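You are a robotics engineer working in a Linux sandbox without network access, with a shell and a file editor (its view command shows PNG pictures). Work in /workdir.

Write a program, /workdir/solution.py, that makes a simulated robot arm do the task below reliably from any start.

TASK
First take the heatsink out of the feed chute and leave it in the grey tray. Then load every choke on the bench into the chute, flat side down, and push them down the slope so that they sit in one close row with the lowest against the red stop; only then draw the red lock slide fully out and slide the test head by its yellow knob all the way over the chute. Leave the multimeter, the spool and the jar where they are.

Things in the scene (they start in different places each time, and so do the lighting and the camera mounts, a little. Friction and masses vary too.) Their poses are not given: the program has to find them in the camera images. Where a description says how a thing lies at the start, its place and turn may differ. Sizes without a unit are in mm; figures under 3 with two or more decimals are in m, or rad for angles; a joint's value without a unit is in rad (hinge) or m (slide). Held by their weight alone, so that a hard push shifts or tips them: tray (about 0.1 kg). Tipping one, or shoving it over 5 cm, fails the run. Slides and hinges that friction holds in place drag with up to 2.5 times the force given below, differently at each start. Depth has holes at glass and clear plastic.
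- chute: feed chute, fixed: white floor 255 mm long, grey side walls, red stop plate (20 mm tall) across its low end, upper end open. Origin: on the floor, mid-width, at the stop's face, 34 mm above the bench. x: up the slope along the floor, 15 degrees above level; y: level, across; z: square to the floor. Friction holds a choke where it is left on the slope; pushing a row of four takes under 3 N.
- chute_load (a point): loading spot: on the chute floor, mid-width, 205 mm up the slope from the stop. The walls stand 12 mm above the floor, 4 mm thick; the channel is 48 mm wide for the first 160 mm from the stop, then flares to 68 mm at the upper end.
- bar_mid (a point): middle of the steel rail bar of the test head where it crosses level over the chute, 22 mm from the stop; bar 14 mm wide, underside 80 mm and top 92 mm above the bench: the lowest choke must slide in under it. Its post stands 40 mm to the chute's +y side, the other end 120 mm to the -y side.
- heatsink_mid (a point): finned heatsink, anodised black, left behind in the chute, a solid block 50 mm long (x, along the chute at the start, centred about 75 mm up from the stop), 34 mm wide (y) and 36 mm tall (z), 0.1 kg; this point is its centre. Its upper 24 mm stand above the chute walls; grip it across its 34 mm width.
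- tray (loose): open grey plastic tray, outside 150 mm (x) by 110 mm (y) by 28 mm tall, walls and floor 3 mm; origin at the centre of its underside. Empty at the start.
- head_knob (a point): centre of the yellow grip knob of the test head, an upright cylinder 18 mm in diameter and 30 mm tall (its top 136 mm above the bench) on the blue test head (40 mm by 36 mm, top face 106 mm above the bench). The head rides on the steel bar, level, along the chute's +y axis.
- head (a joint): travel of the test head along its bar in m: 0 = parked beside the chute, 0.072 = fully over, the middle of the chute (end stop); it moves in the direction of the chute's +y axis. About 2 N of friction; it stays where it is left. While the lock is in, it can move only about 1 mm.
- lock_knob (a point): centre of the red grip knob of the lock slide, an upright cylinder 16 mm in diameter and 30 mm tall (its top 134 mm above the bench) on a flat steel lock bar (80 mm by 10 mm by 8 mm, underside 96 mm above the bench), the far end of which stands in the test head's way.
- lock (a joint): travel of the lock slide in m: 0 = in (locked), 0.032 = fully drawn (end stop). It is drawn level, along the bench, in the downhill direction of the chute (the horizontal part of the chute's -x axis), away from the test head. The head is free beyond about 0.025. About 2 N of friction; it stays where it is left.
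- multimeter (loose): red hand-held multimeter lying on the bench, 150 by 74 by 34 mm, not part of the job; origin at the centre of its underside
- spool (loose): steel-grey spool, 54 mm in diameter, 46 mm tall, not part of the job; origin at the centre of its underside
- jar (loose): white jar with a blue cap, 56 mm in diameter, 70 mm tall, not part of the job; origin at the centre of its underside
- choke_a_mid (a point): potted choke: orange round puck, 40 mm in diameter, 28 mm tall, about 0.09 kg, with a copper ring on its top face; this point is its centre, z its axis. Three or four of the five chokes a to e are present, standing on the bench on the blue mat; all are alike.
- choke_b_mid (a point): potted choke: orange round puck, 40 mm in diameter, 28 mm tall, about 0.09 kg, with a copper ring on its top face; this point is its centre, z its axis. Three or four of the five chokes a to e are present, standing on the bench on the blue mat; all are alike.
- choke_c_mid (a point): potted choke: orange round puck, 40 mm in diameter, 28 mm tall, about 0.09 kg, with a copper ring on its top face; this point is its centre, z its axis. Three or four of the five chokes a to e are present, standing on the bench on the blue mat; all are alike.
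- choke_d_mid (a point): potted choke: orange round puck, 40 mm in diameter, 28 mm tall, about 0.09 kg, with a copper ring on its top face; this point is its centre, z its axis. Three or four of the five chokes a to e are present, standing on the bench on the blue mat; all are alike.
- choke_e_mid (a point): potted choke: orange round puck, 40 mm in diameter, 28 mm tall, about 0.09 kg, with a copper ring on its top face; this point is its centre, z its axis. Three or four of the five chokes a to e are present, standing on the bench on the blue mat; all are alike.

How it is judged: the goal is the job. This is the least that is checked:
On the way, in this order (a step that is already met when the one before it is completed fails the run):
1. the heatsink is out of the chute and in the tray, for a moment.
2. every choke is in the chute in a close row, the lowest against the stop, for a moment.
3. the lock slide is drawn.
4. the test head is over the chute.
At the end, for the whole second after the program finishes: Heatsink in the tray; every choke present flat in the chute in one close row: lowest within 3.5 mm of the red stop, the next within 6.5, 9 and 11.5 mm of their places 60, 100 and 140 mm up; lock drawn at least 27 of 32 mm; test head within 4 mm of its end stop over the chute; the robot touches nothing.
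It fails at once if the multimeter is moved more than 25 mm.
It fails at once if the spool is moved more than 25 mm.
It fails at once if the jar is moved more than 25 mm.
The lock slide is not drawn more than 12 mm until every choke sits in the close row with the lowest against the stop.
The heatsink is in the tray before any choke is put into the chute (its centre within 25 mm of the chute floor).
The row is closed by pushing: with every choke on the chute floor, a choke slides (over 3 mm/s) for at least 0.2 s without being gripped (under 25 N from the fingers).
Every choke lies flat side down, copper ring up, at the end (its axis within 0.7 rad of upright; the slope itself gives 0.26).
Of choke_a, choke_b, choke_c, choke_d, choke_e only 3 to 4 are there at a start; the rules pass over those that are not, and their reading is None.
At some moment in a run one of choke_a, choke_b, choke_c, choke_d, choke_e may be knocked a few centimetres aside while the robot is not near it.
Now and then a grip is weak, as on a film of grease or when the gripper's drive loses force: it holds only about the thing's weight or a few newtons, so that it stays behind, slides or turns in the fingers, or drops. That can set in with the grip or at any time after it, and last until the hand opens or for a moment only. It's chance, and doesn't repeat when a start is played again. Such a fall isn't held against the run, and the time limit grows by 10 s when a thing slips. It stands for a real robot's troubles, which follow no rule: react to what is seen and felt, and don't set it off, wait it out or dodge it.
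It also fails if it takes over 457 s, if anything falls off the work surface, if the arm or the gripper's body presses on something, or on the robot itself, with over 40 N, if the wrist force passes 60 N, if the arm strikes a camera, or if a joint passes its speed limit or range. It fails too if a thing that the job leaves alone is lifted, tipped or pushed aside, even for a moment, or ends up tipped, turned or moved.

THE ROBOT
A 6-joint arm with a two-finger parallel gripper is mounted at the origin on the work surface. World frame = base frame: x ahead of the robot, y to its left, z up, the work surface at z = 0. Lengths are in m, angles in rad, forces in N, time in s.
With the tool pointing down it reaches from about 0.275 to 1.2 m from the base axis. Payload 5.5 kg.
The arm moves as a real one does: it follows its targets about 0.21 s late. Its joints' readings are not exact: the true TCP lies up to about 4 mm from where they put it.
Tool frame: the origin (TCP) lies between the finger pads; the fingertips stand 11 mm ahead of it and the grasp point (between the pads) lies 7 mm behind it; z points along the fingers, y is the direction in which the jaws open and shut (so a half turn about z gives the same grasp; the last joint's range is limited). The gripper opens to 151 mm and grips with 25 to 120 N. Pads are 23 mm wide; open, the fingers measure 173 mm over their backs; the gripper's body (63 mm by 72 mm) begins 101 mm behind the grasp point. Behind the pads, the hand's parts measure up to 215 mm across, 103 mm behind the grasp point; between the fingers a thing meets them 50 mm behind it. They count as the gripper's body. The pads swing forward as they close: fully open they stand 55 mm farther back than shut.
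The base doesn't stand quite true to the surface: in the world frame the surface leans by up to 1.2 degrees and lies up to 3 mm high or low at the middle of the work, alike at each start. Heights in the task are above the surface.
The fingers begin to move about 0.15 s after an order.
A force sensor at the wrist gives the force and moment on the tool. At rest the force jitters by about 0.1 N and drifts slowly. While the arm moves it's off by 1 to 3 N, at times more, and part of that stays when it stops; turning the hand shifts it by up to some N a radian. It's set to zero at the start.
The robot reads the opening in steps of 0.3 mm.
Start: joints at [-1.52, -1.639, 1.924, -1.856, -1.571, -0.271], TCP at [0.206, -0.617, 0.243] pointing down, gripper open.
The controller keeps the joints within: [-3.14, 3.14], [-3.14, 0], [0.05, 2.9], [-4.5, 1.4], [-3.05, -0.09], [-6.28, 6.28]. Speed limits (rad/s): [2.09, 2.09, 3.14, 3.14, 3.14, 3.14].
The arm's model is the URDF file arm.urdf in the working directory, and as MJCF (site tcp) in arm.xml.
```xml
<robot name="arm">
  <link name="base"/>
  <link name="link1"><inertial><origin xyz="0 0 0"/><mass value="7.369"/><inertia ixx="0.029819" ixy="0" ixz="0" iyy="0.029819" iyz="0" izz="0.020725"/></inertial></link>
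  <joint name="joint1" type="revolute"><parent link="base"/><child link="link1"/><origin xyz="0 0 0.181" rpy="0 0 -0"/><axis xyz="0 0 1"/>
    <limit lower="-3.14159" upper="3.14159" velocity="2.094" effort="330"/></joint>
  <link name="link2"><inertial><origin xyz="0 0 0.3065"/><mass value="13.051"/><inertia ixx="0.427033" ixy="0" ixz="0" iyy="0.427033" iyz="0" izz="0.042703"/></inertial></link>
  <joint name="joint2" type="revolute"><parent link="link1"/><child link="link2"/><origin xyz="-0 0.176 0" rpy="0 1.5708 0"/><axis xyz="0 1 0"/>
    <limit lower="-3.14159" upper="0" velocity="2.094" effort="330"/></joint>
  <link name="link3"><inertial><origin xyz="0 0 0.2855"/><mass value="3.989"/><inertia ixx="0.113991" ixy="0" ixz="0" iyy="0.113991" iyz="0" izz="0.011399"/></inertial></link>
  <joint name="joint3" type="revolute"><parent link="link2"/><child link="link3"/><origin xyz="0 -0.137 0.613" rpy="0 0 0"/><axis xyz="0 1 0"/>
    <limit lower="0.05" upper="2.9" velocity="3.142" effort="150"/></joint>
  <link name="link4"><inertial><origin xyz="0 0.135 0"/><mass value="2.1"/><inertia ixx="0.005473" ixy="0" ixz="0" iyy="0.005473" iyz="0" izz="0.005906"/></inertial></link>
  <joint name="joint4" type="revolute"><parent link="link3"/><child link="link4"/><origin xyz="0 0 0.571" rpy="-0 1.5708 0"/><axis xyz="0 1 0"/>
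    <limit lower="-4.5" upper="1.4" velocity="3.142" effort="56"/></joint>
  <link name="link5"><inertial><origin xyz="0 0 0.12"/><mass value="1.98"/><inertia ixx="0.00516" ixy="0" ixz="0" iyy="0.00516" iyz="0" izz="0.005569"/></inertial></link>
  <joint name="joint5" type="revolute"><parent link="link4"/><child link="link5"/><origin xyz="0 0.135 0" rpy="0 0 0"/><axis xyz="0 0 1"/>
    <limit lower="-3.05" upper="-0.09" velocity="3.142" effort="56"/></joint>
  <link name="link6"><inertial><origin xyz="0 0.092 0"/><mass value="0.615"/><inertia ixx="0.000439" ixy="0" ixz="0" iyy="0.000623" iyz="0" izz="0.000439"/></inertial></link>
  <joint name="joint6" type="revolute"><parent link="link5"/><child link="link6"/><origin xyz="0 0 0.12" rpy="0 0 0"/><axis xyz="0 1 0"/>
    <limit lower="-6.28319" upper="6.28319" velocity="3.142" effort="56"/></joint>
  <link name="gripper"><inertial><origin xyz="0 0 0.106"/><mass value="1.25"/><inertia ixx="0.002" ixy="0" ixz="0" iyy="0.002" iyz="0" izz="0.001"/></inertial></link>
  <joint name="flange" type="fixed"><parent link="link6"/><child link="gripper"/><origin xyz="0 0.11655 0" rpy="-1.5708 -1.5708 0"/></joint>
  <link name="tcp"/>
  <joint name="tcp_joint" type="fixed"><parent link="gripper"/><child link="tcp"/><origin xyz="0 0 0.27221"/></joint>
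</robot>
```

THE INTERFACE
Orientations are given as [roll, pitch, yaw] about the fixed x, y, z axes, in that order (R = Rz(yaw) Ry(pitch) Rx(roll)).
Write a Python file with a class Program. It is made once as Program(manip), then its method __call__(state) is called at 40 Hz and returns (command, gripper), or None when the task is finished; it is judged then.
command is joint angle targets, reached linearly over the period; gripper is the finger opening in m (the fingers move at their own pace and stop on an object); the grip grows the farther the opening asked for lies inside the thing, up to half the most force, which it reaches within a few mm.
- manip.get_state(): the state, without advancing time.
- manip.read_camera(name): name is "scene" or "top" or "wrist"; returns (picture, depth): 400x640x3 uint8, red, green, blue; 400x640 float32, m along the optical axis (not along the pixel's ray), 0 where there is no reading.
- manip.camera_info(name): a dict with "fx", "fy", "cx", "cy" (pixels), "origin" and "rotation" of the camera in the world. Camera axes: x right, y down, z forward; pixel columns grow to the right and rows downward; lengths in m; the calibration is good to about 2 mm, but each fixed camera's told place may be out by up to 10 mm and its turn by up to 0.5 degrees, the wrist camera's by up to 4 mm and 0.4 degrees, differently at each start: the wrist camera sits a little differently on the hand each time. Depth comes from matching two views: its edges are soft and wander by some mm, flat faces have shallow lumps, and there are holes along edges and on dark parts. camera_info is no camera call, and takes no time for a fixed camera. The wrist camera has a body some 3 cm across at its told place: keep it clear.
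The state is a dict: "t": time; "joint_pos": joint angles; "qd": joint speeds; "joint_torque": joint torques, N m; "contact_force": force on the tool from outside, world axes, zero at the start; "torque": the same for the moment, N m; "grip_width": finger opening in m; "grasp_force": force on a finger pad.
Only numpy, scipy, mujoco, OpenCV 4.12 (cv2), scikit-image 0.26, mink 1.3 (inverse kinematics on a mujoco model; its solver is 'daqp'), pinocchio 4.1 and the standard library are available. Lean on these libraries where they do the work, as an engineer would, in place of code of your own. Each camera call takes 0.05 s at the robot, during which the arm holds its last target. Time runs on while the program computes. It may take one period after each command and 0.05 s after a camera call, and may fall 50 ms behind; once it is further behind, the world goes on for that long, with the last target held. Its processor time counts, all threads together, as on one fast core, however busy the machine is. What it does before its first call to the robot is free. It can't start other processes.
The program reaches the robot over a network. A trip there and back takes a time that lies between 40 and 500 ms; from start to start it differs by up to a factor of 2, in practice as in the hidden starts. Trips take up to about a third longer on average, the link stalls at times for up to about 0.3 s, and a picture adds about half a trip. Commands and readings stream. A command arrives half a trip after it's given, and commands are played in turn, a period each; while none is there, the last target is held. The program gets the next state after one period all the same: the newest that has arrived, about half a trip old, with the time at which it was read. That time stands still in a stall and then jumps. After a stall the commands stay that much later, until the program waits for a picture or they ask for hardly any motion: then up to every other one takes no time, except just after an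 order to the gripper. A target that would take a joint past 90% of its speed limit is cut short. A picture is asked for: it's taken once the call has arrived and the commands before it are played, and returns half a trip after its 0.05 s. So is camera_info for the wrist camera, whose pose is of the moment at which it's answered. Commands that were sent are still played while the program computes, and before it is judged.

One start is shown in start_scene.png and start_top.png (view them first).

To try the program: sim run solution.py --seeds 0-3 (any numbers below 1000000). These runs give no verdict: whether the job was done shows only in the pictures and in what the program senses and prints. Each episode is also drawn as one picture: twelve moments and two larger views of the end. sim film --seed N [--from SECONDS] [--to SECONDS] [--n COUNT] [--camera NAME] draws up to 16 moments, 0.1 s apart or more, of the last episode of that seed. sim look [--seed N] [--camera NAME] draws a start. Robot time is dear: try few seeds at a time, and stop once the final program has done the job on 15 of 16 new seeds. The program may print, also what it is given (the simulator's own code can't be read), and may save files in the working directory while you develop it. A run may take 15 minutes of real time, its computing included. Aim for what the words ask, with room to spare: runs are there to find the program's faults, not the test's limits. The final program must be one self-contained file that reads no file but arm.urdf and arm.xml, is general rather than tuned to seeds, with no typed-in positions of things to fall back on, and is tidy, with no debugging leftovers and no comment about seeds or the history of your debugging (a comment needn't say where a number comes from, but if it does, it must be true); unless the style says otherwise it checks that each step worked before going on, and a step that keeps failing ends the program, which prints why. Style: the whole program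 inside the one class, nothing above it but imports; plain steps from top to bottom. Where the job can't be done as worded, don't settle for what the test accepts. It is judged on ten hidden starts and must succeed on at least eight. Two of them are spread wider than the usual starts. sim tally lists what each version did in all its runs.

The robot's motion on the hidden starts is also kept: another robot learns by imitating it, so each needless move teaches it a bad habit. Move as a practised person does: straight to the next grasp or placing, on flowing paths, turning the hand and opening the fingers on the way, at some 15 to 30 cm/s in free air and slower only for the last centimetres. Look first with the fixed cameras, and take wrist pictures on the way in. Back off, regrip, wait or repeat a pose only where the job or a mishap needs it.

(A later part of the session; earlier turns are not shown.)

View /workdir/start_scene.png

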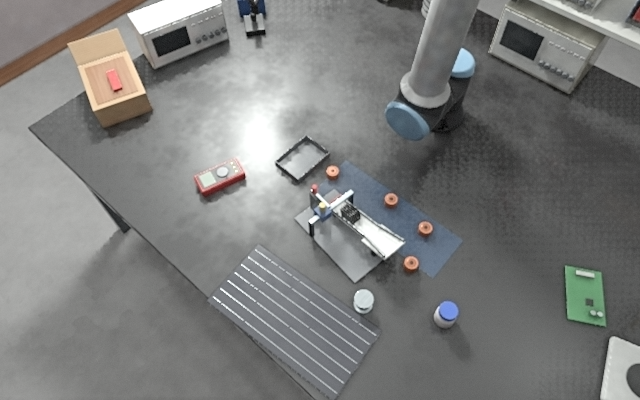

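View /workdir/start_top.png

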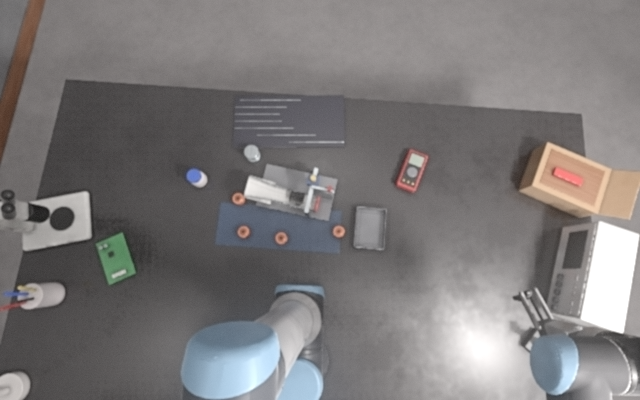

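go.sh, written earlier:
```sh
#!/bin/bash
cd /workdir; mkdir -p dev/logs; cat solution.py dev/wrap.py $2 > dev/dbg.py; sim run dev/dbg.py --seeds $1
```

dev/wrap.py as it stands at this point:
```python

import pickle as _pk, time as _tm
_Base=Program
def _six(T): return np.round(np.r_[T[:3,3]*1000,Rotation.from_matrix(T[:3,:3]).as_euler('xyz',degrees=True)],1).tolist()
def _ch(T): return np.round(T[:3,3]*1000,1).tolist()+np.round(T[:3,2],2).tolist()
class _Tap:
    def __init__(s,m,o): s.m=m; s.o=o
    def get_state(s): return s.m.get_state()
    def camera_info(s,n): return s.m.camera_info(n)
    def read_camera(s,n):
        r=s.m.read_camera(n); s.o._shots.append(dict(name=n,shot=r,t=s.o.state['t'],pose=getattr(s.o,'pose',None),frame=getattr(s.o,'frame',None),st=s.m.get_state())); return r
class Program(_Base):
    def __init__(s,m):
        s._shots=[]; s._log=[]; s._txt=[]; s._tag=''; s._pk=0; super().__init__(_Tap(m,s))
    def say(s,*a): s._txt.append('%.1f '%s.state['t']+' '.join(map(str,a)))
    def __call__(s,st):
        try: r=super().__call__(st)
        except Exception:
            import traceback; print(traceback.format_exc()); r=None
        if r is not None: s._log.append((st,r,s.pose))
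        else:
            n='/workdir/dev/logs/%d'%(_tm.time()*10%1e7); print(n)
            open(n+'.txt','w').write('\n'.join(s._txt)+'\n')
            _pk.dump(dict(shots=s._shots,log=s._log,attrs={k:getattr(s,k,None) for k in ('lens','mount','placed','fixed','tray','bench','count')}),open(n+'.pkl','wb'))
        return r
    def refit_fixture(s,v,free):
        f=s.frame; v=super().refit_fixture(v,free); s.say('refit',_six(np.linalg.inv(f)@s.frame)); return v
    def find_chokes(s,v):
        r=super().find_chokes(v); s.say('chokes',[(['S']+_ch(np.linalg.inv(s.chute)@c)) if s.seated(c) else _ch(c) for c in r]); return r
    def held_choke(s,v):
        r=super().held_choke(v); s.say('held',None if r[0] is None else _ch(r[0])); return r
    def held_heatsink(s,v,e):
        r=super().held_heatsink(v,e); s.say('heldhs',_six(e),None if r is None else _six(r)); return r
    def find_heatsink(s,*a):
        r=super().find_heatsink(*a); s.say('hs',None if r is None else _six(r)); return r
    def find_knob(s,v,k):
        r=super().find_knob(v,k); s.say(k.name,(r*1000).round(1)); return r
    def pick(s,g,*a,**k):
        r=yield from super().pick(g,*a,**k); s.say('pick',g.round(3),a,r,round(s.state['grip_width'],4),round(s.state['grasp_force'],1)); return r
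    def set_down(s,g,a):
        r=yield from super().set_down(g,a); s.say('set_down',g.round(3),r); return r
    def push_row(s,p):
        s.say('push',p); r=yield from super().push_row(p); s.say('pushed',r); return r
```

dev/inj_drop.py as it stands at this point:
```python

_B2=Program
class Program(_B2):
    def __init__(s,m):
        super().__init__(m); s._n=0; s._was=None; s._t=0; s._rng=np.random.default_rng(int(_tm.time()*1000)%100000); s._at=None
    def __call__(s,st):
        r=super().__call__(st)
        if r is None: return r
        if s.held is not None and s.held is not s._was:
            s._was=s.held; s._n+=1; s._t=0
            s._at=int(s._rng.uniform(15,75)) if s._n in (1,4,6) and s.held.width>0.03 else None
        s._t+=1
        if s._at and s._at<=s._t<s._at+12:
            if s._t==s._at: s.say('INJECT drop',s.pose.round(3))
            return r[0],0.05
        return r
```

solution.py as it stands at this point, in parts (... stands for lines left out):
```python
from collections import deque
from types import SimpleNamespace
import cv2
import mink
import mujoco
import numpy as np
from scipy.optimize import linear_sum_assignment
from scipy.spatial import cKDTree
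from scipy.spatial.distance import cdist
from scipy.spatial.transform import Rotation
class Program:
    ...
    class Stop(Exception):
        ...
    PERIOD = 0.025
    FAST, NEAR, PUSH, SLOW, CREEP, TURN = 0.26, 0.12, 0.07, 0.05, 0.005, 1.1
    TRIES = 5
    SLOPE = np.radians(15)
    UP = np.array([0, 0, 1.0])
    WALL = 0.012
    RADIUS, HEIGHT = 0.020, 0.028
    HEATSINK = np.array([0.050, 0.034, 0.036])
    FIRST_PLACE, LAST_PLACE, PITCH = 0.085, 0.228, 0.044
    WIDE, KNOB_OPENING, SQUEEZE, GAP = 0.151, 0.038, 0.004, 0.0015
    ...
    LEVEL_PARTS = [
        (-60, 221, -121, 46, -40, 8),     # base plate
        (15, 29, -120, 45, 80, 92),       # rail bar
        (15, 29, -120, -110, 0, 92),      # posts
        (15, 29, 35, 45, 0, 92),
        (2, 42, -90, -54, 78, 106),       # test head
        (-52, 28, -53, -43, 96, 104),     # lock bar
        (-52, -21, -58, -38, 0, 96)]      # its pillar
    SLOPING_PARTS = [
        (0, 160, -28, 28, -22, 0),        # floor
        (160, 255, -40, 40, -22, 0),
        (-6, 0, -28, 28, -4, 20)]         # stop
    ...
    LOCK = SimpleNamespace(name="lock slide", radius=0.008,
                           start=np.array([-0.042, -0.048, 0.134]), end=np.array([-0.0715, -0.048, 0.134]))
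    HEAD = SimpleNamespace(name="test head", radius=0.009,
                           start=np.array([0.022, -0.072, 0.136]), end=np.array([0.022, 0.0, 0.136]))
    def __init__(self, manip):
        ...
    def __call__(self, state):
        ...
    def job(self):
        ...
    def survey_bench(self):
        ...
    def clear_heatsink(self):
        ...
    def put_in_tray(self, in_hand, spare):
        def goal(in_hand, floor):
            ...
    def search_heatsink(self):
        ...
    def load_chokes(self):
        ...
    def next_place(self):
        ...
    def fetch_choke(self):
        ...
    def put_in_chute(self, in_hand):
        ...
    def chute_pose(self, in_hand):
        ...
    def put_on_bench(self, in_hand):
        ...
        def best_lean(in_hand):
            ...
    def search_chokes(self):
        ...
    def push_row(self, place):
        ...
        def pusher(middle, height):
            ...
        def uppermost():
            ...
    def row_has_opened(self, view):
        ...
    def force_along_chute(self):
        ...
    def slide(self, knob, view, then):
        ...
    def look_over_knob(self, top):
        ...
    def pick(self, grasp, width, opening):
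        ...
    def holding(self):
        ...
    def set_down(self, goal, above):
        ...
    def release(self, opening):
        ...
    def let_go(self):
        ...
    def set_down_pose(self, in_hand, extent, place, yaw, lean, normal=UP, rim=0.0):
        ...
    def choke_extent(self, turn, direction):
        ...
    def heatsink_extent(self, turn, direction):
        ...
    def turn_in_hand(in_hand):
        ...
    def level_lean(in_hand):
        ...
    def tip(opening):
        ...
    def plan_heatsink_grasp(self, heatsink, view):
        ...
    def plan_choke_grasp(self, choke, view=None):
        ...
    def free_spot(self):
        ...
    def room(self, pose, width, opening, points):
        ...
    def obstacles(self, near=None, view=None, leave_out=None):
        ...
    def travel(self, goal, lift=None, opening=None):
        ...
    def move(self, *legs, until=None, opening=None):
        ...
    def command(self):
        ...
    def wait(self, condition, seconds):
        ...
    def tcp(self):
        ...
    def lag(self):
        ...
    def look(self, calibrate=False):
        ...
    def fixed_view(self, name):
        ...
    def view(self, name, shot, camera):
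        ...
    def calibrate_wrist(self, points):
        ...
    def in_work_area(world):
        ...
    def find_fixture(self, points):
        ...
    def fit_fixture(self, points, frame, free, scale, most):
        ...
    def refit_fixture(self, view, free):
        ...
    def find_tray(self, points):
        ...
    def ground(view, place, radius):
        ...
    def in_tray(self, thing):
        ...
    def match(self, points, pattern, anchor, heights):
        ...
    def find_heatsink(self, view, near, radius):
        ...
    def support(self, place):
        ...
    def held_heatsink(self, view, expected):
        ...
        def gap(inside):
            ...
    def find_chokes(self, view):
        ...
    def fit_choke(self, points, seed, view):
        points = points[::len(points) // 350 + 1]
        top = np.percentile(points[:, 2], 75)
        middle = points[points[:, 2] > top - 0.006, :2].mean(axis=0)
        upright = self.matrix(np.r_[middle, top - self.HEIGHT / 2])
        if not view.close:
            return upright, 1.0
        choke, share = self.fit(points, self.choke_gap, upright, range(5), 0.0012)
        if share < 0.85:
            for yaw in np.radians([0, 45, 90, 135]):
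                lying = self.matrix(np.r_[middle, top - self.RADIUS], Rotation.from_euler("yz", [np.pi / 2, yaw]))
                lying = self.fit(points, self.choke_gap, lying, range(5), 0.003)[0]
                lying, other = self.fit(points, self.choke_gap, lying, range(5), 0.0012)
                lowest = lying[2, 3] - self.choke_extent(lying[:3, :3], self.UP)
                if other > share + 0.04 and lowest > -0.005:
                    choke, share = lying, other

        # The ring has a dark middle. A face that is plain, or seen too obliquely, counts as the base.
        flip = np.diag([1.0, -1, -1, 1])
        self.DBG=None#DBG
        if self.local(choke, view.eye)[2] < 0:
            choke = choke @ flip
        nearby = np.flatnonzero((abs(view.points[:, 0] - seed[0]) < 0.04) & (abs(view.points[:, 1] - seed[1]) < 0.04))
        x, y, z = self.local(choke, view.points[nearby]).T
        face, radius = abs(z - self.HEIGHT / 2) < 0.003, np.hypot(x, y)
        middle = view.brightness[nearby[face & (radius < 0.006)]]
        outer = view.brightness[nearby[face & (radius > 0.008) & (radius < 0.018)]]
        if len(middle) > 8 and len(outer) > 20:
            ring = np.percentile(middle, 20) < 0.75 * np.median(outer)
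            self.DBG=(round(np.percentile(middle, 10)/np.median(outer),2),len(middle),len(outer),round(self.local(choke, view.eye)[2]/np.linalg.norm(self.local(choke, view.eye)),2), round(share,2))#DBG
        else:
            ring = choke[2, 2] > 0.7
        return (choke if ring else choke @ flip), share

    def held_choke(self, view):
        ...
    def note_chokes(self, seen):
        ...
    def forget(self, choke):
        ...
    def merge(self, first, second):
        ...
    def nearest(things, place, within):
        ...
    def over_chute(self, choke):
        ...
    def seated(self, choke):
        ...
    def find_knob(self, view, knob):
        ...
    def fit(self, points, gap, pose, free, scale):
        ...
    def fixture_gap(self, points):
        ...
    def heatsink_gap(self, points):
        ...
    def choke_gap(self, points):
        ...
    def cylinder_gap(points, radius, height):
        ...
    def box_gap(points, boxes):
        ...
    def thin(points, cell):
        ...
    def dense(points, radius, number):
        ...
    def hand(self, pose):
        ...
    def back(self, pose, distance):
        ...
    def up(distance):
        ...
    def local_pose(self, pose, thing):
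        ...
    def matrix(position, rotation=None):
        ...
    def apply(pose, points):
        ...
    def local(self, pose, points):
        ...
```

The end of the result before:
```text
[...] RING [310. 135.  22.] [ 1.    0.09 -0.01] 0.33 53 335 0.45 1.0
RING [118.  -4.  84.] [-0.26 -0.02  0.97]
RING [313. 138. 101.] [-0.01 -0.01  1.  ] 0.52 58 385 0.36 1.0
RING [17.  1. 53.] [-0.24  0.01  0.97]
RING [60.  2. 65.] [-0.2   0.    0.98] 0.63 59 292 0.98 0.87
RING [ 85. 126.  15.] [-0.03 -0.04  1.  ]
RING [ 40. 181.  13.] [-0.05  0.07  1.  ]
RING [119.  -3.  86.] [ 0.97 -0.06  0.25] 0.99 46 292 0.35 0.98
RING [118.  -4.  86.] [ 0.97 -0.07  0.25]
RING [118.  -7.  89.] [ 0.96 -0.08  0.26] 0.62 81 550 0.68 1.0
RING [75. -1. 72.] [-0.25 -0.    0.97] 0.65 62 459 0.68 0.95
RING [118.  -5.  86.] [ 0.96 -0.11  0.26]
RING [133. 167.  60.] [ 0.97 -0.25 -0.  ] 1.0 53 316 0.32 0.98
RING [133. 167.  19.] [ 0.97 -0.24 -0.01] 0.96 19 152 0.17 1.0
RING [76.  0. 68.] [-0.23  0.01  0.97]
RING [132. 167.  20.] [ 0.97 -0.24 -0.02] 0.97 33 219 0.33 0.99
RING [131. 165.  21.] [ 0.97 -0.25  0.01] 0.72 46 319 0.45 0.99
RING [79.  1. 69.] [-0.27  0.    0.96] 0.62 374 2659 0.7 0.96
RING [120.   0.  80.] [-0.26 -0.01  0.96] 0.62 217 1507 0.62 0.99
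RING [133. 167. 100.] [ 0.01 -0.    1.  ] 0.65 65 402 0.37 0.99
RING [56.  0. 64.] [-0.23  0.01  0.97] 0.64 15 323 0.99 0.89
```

```bash
cd /workdir; sed -i '/#DBG/d' solution.py; cat > /tmp/e1.py <<'E'
exec(open('/tmp/e.py').read())
rep("np.percentile(middle, 20) < 0.75 *","np.percentile(middle, 10) < 0.84 *")
rep("if len(middle) > 8 and len(outer) > 20:","if len(middle) > 15 and len(outer) > 100:")
save()
E
python /tmp/e1.py; python - <<'E'
s=open('/workdir/dev/wrap.py').read()
s=s.replace("s._shots=[];","s._name='/workdir/dev/logs/%d'%(_tm.time()*1000%1e9); print(s._name); s._shots=[];")
s=s.replace("def say(s,*a): s._txt.append('%.1f '%s.state['t']+' '.join(map(str,a)))","""def say(s,*a): open(s._name+'.txt','a').write('%.1f '%s.state['t']+' '.join(map(str,a))+'\\n')
    def put_on_bench(s,h):
        s.say('bench',_ch(h)); return (yield from super().put_on_bench(h))
    def plan_choke_grasp(s,c,v=None):
        r=super().plan_choke_grasp(c,v)
        if v is not None: s.say('plan',r.grasp.round(3),r.width,r.opening,round(r.room,4))
        return r""")
s=s.replace("n='/workdir/dev/logs/%d'%(_tm.time()*10%1e7); print(n)","n=s._name").replace("            open(n+'.txt','w').write('\\n'.join(s._txt)+'\\n')\n","")
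s=s.replace("import pickle as _pk,","import warnings; warnings.filterwarnings('ignore','Gimbal')\nimport pickle as _pk,")
open('/workdir/dev/wrap.py','w').write(s)
E
sed -i 's/uniform(15,75)/uniform(25,110)/; s/in (1,4,6)/in (1,3,5)/' dev/inj_drop.py; dev/go.sh 11-16 dev/inj_drop.py | grep -v drawn
```

```text
seed 11: ran (70.96 s, 0.76 s of it while the program computed)
  peaks (forces smoothed over 0.04 s; joint_speed as a share of its limit): {'wrist_N': 23.19, 'joint_speed': 0.25}
  printed:
    /workdir/dev/logs/224986002
    The heatsink slipped; looking for it.
    A choke slipped; looking for it.
    Done: heatsink in the tray, 3 chokes in a row, test head over.
seed 12: ran (114.57 s, 1.1 s of it while the program computed)
  peaks (forces smoothed over 0.04 s; joint_speed as a share of its limit): {'wrist_N': 25.38, 'joint_speed': 0.51}
  printed:
    /workdir/dev/logs/224985889
    The heatsink slipped; looking for it.
    A choke slipped; looking for it.
    A choke slipped; looking for it.
    Done: heatsink in the tray, 4 chokes in a row, test head over.
seed 13: ran (75.21 s, 0.87 s of it while the program computed)
  peaks (forces smoothed over 0.04 s; joint_speed as a share of its limit): {'wrist_N': 28.16, 'joint_speed': 0.31}
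  printed:
    /workdir/dev/logs/224986451
    The heatsink slipped; looking for it.
    A choke slipped; looking for it.
    A choke slipped; looking for it.
    Done: heatsink in the tray, 4 chokes in a row, test head over.
seed 14: ran (67.78 s, 0.99 s of it while the program computed)
  peaks (forces smoothed over 0.04 s; joint_speed as a share of its limit): {'wrist_N': 25.81, 'joint_speed': 0.28}
  printed:
    /workdir/dev/logs/224986114
    The heatsink slipped; looking for it.
    A choke slipped; looking for it.
    Done: heatsink in the tray, 4 chokes in a row, test head over.
seed 15: ran (91.82 s, 0.86 s of it while the program computed)
  peaks (forces smoothed over 0.04 s; joint_speed as a share of its limit): {'wrist_N': 25.46, 'joint_speed': 0.44}
  printed:
    /workdir/dev/logs/225109604
    The heatsink slipped; looking for it.
    A choke slipped; looking for it.
    A choke slipped; looking for it.
    A choke slipped; looking for it.
    Done: heatsink in the tray, 3 chokes in a row, test head over.
seed 16: ran (152.75 s, 1.34 s of it while the program computed)
  peaks (forces smoothed over 0.04 s; joint_speed as a share of its limit): {'wrist_N': 25.15, 'joint_speed': 0.35}
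  printed:
    /workdir/dev/logs/225122432
    The heatsink slipped; looking for it.
    A choke slipped; looking for it.
    A choke slipped; looking for it.
    Done: heatsink in the tray, 3 chokes in a row, test head over.
6 run
```

```bash
cd /workdir; for n in 225122432 225109604; do grep -v "refit\|lock\|head" dev/logs/$n.txt | cut -c1-210; echo; done; grep -h "hs\|INJ" dev/logs/22498*.txt; ls -t pics | head -6
```

```text
1.3 chokes [[356.6, 236.4, 17.6, 0.0, 0.0, 1.0], [406.3, 181.2, 19.0, 0.0, 0.0, 1.0], [274.5, 100.5, 16.6, 0.0, 0.0, 1.0]]
1.3 chokes [[416.3, 171.2, 12.4, 0.0, 0.0, 1.0], [364.1, 228.7, 14.6, 0.0, 0.0, 1.0], [278.1, 93.5, 15.2, 0.0, 0.0, 1.0]]
5.7 hs [68.3, -3.8, 70.0, -0.1, -15.0, 0.3]
7.9 pick [ 0.068 -0.004  0.082  0.006  0.   ] (np.float64(0.034), np.float64(0.056)) True 0.0329 23.5
9.0 INJECT drop [-0.111  0.029  0.136  0.006 -0.142]
11.2 heldhs [0.0, 0.0, 12.2, 179.9, 15.0, 180.0] None
14.0 hs [-87.0, 28.3, 14.6, 0.0, 0.0, 175.2]
16.4 hs [-89.8, 27.7, 16.5, 0.0, 0.0, 176.2]
18.5 pick [-0.09   0.028  0.029 -0.067  0.   ] (np.float64(0.034), np.float64(0.056)) True 0.0319 44.6
21.3 heldhs [0.0, 0.0, 12.2, -180.0, 0.0, -0.0] [2.8, 0.0, 7.8, -180.0, -11.8, -0.0]
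23.2 set_down [-0.261  0.056  0.033 -0.067 -0.205] True
27.1 chokes [[273.4, 97.2, 13.3, -0.01, 0.0, 1.0], [356.0, 233.0, 12.7, 0.0, 0.03, 1.0]]
27.1 plan [0.273 0.097 0.022 0.262 0.   ] 0.04 0.06 0.0223
29.2 pick [0.273 0.097 0.022 0.262 0.   ] (0.04, 0.06) True 0.0386 21.6
31.2 INJECT drop [0.066 0.    0.137 0.    0.253]
32.1 chokes [[42.9, -1.0, 70.4, 0.92, 0.07, -0.38], [357.6, 235.5, 15.2, -0.01, 0.01, 1.0]]
32.1 held None
36.1 chokes [[39.0, -3.8, 70.6, -0.96, 0.02, 0.28]]
36.1 plan [ 0.041 -0.004  0.075 -0.021 -0.35 ] 0.04 0.05 0.0011
38.6 chokes [[39.8, -2.7, 69.5, 0.97, -0.02, -0.26]]
38.6 plan [ 0.041 -0.003  0.074 -0.02  -0.35 ] 0.04 0.06 0.0027
40.6 pick [ 0.041 -0.003  0.074 -0.02  -0.35 ] (0.04, 0.06) True 0.0382 26.9
40.6 bench [0.0, 0.0, 4.5, -1.0, 0.0, -0.09]
43.4 chokes [[195.0, 135.9, 59.5, -1.0, -0.02, -0.0]]
43.4 held [-1.5, 0.4, 6.3, 1.0, -0.0, 0.1]
45.2 set_down [ 0.193  0.135  0.027  0.016 -0.096] True
47.9 chokes [[355.0, 233.1, 12.5, 0.01, 0.01, 1.0], [406.8, 177.1, 12.6, -0.01, -0.0, 1.0]]
47.9 plan [0.407 0.177 0.021 0.    0.   ] 0.04 0.06 0.0237
49.8 pick [0.407 0.177 0.021 0.    0.   ] (0.04, 0.06) True 0.0382 26.0
51.8 INJECT drop [0.066 0.    0.137 0.    0.256]
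53.1 chokes [[195.5, 137.0, 20.1, -1.0, -0.02, 0.01], [357.3, 235.4, 15.1, -0.02, 0.01, 1.0]]
53.1 held None
55.9 chokes [[40.2, -4.9, 69.0, 0.99, 0.01, -0.14]]
55.9 chokes [[363.8, 229.2, 14.2, 0.0, 0.0, 1.0], [198.9, 129.1, 21.0, 0.0, 0.0, 1.0], [46.4, -11.0, 73.4, 0.0, 0.0, 1.0]]
59.2 chokes [[194.0, 134.4, 19.6, 1.0, 0.02, -0.02], [41.2, -7.8, 70.1, -0.99, -0.01, 0.11]]
59.2 plan [ 0.042 -0.008  0.074  0.008 -0.18 ] 0.04 0.05 0.0022
62.0 chokes [[41.1, -5.9, 69.1, 1.0, 0.0, -0.1], [194.6, 136.4, 19.6, -1.0, -0.04, 0.01]]
62.0 plan [ 0.043 -0.006  0.073  0.002 -0.35 ] 0.04 0.06 0.0024
64.2 pick [ 0.043 -0.006  0.073  0.002 -0.35 ] (0.04, 0.06) True 0.0382 27.3
64.2 bench [-0.0, 0.0, 4.5, -0.97, 0.0, -0.25]
67.3 chokes [[-164.8, -72.1, 60.6, 0.74, -0.68, -0.01]]
67.3 held [-0.5, 0.4, 5.2, -0.97, 0.01, -0.24]
69.1 set_down [-0.165 -0.073  0.027 -0.756 -0.239] True
73.4 chokes [[355.4, 232.5, 12.0, -0.01, 0.01, 1.0]]
73.4 plan [0.355 0.233 0.021 0.    0.   ] 0.04 0.06 0.1569
75.4 pick [0.355 0.233 0.021 0.    0.   ] (0.04, 0.06) True 0.0376 40.1
78.6 chokes [[68.4, 0.4, 127.7, -0.24, 0.01, 0.97], [195.6, 137.2, 20.0, -1.0, -0.01, -0.01]]
78.6 held [-0.1, 0.4, 9.6, -0.01, 0.01, -1.0]
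80.8 set_down [ 0.075 -0.     0.08   0.     0.27 ] True
83.5 chokes [['S', 85.3, -0.6, 13.3, -0.01, -0.0, 1.0], [197.2, 137.0, 20.3, -1.0, -0.0, -0.01]]
83.5 plan [0.194 0.137 0.023 0.004 0.78 ] 0.04 0.06 0.0317
85.6 pick [0.194 0.137 0.023 0.004 0.78 ] (0.04, 0.06) True 0.0386 23.0
85.6 bench [0.0, 0.0, 4.5, 0.72, -0.0, -0.69]
90.2 chokes [[192.1, 135.6, 100.3, 0.0, -0.0, 1.0], ['S', 81.8, -3.1, 16.3, 0.02, -0.0, 1.0], [-167.5, -73.5, 23.3, -0.73, 0.68, -0.02]]
90.2 held [0.8, 0.2, 5.8, 0.72, -0.0, -0.7]
92.6 set_down [ 0.198  0.135  0.02   0.016 -0.801] True
95.6 chokes [['S', 81.5, -1.2, 13.1, -0.0, -0.01, 1.0], [195.8, 138.1, 13.1, -0.02, 0.01, 1.0]]
95.6 plan [0.196 0.138 0.022 0.    0.   ] 0.04 0.06 0.034
97.7 pick [0.196 0.138 0.022 0.    0.   ] (0.04, 0.06) True 0.0373 43.0
100.3 chokes [[111.0, 0.6, 121.1, -0.23, 0.01, 0.97], ['S', 84.1, 0.1, 14.1, -0.0, 0.0, 1.0]]
100.3 held [0.0, 0.6, 9.4, -0.01, 0.01, -1.0]
102.2 set_down [ 0.117 -0.001  0.091  0.     0.272] True
105.8 chokes [['S', 83.2, -1.8, 15.8, 0.01, -0.01, 1.0], [-165.7, -72.9, 21.4, -0.73, 0.68, -0.01]]
105.8 plan [-0.168 -0.071  0.025 -0.751  0.78 ] 0.04 0.06 0.0233
110.3 chokes [[-162.1, -71.6, 20.2, -0.73, 0.69, 0.01], ['S', 124.7, -2.5, 17.1, -0.08, 0.01, 1.0]]
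110.3 plan [-0.164 -0.069  0.023 -0.758  0.78 ] 0.04 0.06 0.0259
112.6 pick [-0.164 -0.069  0.023 -0.758  0.78 ] (0.04, 0.06) True 0.0386 23.1
112.6 bench [-0.0, 0.0, 4.5, 0.7, 0.0, -0.71]
117.2 chokes [[-165.4, -71.6, 125.6, -0.01, 0.01, 1.0], ['S', 83.3, -2.3, 15.6, 0.01, 0.04, 1.0]]
117.2 held [-0.5, 0.3, 5.5, 0.71, 0.0, -0.7]
119.9 set_down [-0.163 -0.075  0.022 -0.756 -0.792] True
123.2 chokes [[-162.7, -70.3, 14.6, -0.01, -0.0, 1.0]]
123.2 plan [-0.163 -0.07   0.023  0.     0.   ] 0.04 0.06 0.0386
125.2 pick [-0.163 -0.07   0.023  0.     0.   ] (0.04, 0.06) True 0.0386 21.6
128.5 chokes [['S', 83.9, -0.3, 14.1, 0.01, -0.0, 1.0], [152.2, 0.5, 131.9, -0.25, 0.0, 0.97], ['S', 126.9, 0.8, 14.2, -0.01, -0.0, 1.0]]
128.5 held [0.3, 0.5, 9.7, -0.0, 0.0, -1.0]
130.4 set_down [ 0.159 -0.     0.103  0.     0.262] True
130.4 push None
132.4 chokes [['S', 82.4, 0.7, 14.3, -0.01, 0.0, 1.0], ['S', 126.8, -0.5, 14.2, 0.01, -0.01, 1.0], ['S', 170.1, 0.1, 14.1, 0.01, -0.0, 1.0]]
137.2 chokes [['S', 62.7, 0.4, 14.3, 0.01, -0.01, 1.0], ['S', 17.9, -0.2, 14.2, -0.04, 0.0, 1.0], ['S', 101.0, 0.6, 14.1, 0.01, 0.0, 1.0]]
137.2 pushed True
141.3 pick [-0.044 -0.048  0.125  0.     0.   ] (0.016, 0.038) True 0.0142 19.0
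147.0 pick [ 0.022 -0.071  0.127  0.     0.   ] (0.018, 0.038) True 0.0155 31.0
151.2 chokes [['S', 100.8, -0.1, 14.2, -0.01, -0.01, 1.0], ['S', 60.8, 0.4, 14.7, 0.06, -0.0, 1.0]]

1.4 chokes [[115.0, 130.0, 16.1, 0.0, 0.0, 1.0], [12.4, 165.1, 16.3, 0.0, 0.0, 1.0], [242.8, 157.3, 15.2, 0.0, 0.0, 1.0]]
1.4 chokes [[251.4, 150.7, 16.9, 0.0, 0.0, 1.0], [122.3, 126.9, 16.0, 0.0, 0.0, 1.0], [18.5, 160.9, 16.5, 0.0, 0.0, 1.0]]
6.2 hs [67.5, -3.4, 70.0, -0.1, 15.0, 179.6]
8.4 pick [ 0.067 -0.003  0.082 -0.006  0.   ] (np.float64(0.034), np.float64(0.056)) True 0.0322 36.0
10.3 INJECT drop [-0.332  0.045  0.088 -0.006 -0.253]
12.0 heldhs [0.0, 0.0, 12.2, 179.9, -15.0, 0.0] None
14.8 hs [-334.5, 2.1, 30.8, -144.8, 90.0, 0.0]
17.9 chokes [[11.9, 164.2, 13.6, -0.0, 0.0, 1.0], [115.7, 127.9, 13.6, -0.01, -0.01, 1.0]]
17.9 plan [0.012 0.164 0.023 0.    0.   ] 0.04 0.06 0.0536
19.9 pick [0.012 0.164 0.023 0.    0.   ] (0.04, 0.06) True 0.0382 28.1
22.4 chokes [[67.9, 0.5, 128.1, -0.26, 0.0, 0.96], [116.8, 128.6, 14.6, -0.02, -0.01, 1.0], [244.8, 155.5, 14.7, 0.0, 0.0, 1.0]]
22.4 held [0.2, 0.6, 9.8, 0.01, 0.0, -1.0]
24.6 set_down [ 0.076 -0.001  0.081  0.     0.254] True
27.0 chokes [['S', 82.5, -1.6, 14.2, -0.0, 0.01, 1.0], [115.5, 127.6, 13.7, -0.0, 0.0, 1.0], [244.2, 153.4, 14.3, -0.05, -0.07, 1.0]]
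27.0 plan [0.116 0.128 0.023 0.    0.   ] 0.04 0.06 0.0341
28.9 pick [0.116 0.128 0.023 0.    0.   ] (0.04, 0.06) True 0.0386 22.7
29.6 INJECT drop [0.111 0.043 0.136 0.    0.171]
31.4 chokes [['S', 84.0, -0.7, 14.3, 0.0, -0.0, 1.0], [158.3, 73.9, 19.9, 0.97, 0.24, 0.0], [244.6, 155.3, 14.6, 0.01, 0.01, 1.0]]
31.4 held None
34.5 chokes [[156.8, 72.6, 19.4, -0.97, -0.23, 0.01], [242.9, 153.9, 13.4, 0.0, 0.0, 1.0]]
34.5 plan [0.243 0.154 0.022 0.    0.   ] 0.04 0.06 0.0496
36.5 pick [0.243 0.154 0.022 0.    0.   ] (0.04, 0.06) True 0.0386 21.5
39.1 chokes [[109.4, 0.3, 121.1, -0.26, 0.0, 0.97], ['S', 75.7, -4.5, 14.2, -0.0, -0.0, 1.0], [158.1, 73.9, 19.9, 0.97, 0.23, -0.0]]
39.1 held [-0.1, 0.3, 9.5, -0.0, 0.0, -1.0]
41.2 set_down [ 0.109 -0.     0.089  0.     0.263] True
44.8 chokes [['S', 118.0, -2.3, 15.0, -0.0, 0.0, 1.0], [157.5, 71.9, 19.9, 0.97, 0.24, -0.01], ['S', 74.9, -6.0, 15.2, 0.02, 0.02, 1.0]]
44.8 plan [ 0.16   0.074  0.023  0.524 -0.78 ] 0.04 0.05 0.003
46.7 pick [ 0.16   0.074  0.023  0.524 -0.78 ] (0.04, 0.05) True 0.043 19.8
46.7 bench [-0.0, -0.0, 4.5, -0.69, -0.28, -0.67]
48.7 INJECT drop [ 0.166  0.108  0.12   0.383 -0.   ]
52.8 chokes [['S', 74.3, -4.5, 14.6, 0.01, -0.01, 1.0], ['S', 117.5, -1.3, 14.7, 0.01, 0.0, 1.0], [138.9, 98.6, 13.9, 0.02, -0.01, 1.0]]
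55.0 chokes [['S', 73.6, -5.9, 15.1, 0.02, 0.0, 1.0], [138.2, 96.5, 13.9, -0.0, 0.01, 1.0], ['S', 114.8, -6.4, 15.2, -0.03, -0.03, 1.0]]
55.0 plan [ 0.138  0.096  0.023 -0.785  0.   ] 0.04 0.06 0.0132
56.9 pick [ 0.138  0.096  0.023 -0.785  0.   ] (0.04, 0.06) True 0.0376 36.4
60.4 chokes [['S', 76.2, -4.4, 14.7, 0.01, 0.0, 1.0], ['S', 117.2, -1.3, 14.6, 0.0, -0.0, 1.0], [138.8, 99.3, 14.4, 0.0, 0.01, 1.0]]
62.6 chokes [['S', 73.9, -5.8, 15.1, 0.0, 0.01, 1.0], [138.1, 96.5, 13.9, -0.0, 0.01, 1.0], ['S', 116.3, -5.0, 15.1, -0.04, -0.03, 1.0]]
62.6 plan [ 0.138  0.097  0.023 -0.785  0.   ] 0.04 0.06 0.0133
64.6 pick [ 0.138  0.097  0.023 -0.785  0.   ] (0.04, 0.06) True 0.0382 26.0
67.2 chokes [[141.5, 0.6, 129.7, -0.26, 0.01, 0.97], ['S', 75.2, -4.3, 14.2, -0.01, -0.0, 1.0], ['S', 119.1, -0.4, 14.2, 0.0, 0.0, 1.0]]
67.2 held [0.5, 0.5, 9.6, 0.01, 0.01, -1.0]
69.2 set_down [ 0.151 -0.     0.101  0.     0.254] True
69.2 push None
71.2 chokes [['S', 74.3, -3.7, 14.2, -0.0, 0.0, 1.0], ['S', 118.7, -0.2, 14.2, 0.0, -0.0, 1.0], ['S', 162.4, -0.6, 14.2, 0.0, 0.0, 1.0]]
75.9 chokes [['S', 63.6, 1.2, 14.3, 0.02, 0.0, 1.0], ['S', 19.1, -4.6, 14.4, -0.03, -0.0, 1.0], ['S', 100.8, -0.5, 14.3, 0.0, -0.01, 1.0]]
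75.9 pushed True
80.1 pick [-0.041 -0.048  0.125  0.     0.   ] (0.016, 0.038) True 0.0142 22.1
85.9 pick [ 0.021 -0.072  0.127  0.     0.   ] (0.018, 0.038) True 0.0161 24.0
90.2 chokes [['S', 99.9, -0.3, 14.6, -0.01, -0.01, 1.0], ['S', 58.4, 1.5, 14.8, 0.03, 0.0, 1.0]]

5.8 hs [68.0, -2.3, 68.9, -0.1, -15.0, 0.4]
9.2 INJECT drop [-0.065  0.014  0.152  0.006 -0.149]
11.1 hs [69.9, -2.4, 68.0, -0.1, -15.0, 0.2]
13.2 hs [67.6, -2.3, 70.0, -0.0, 15.0, 180.0]
18.1 heldhs [0.0, 0.0, 12.2, 180.0, -15.0, 0.0] [-2.0, -0.0, 11.6, 180.0, -16.0, 0.0]
27.0 INJECT drop [ 0.07  -0.     0.101  0.     0.255]
51.0 INJECT drop [0.14  0.146 0.092 0.    0.123]
6.8 hs [68.6, 3.5, 69.3, -0.0, -15.0, 0.0]
11.3 INJECT drop [-0.237  0.09   0.084  0.001 -0.262]
12.8 heldhs [0.0, -0.0, 12.2, 180.0, 15.0, 180.0] None
15.9 hs [-231.9, 54.4, 18.0, 0.0, 0.0, 10.7]
33.1 INJECT drop [0.108 0.    0.13  0.    0.262]
5.9 hs [67.7, 0.5, 69.2, -0.4, 15.0, 178.4]
9.9 INJECT drop [-0.213  0.187  0.084 -0.025 -0.262]
11.2 heldhs [0.0, 0.0, 12.2, 179.6, -15.0, 0.1] None
13.7 hs [-200.3, 190.2, 16.8, 0.0, 0.0, 161.3]
28.2 INJECT drop [0.109 0.    0.126 0.    0.251]
45.1 INJECT drop [0.179 0.    0.149 0.    0.256]
5.9 hs [67.6, 3.7, 69.2, -0.0, -15.0, 0.2]
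8.6 INJECT drop [ 0.008  0.01   0.154  0.002 -0.049]
11.0 hs [68.0, 5.9, 67.1, -0.2, 15.0, 179.4]
12.9 hs [68.1, 5.3, 69.8, -0.0, 15.0, 180.0]
17.9 heldhs [0.0, -0.0, 12.2, 180.0, -15.0, 0.0] [-1.9, -0.0, 12.1, 180.0, -15.0, 0.0]
25.1 INJECT drop [0.066 0.    0.136 0.    0.258]
41.2 INJECT drop [0.124 0.    0.135 0.    0.263]
film_35_16.png
film_35_15.png
film_35_14.png
film_35_13.png
film_35_12.png
film_35_11.png
```

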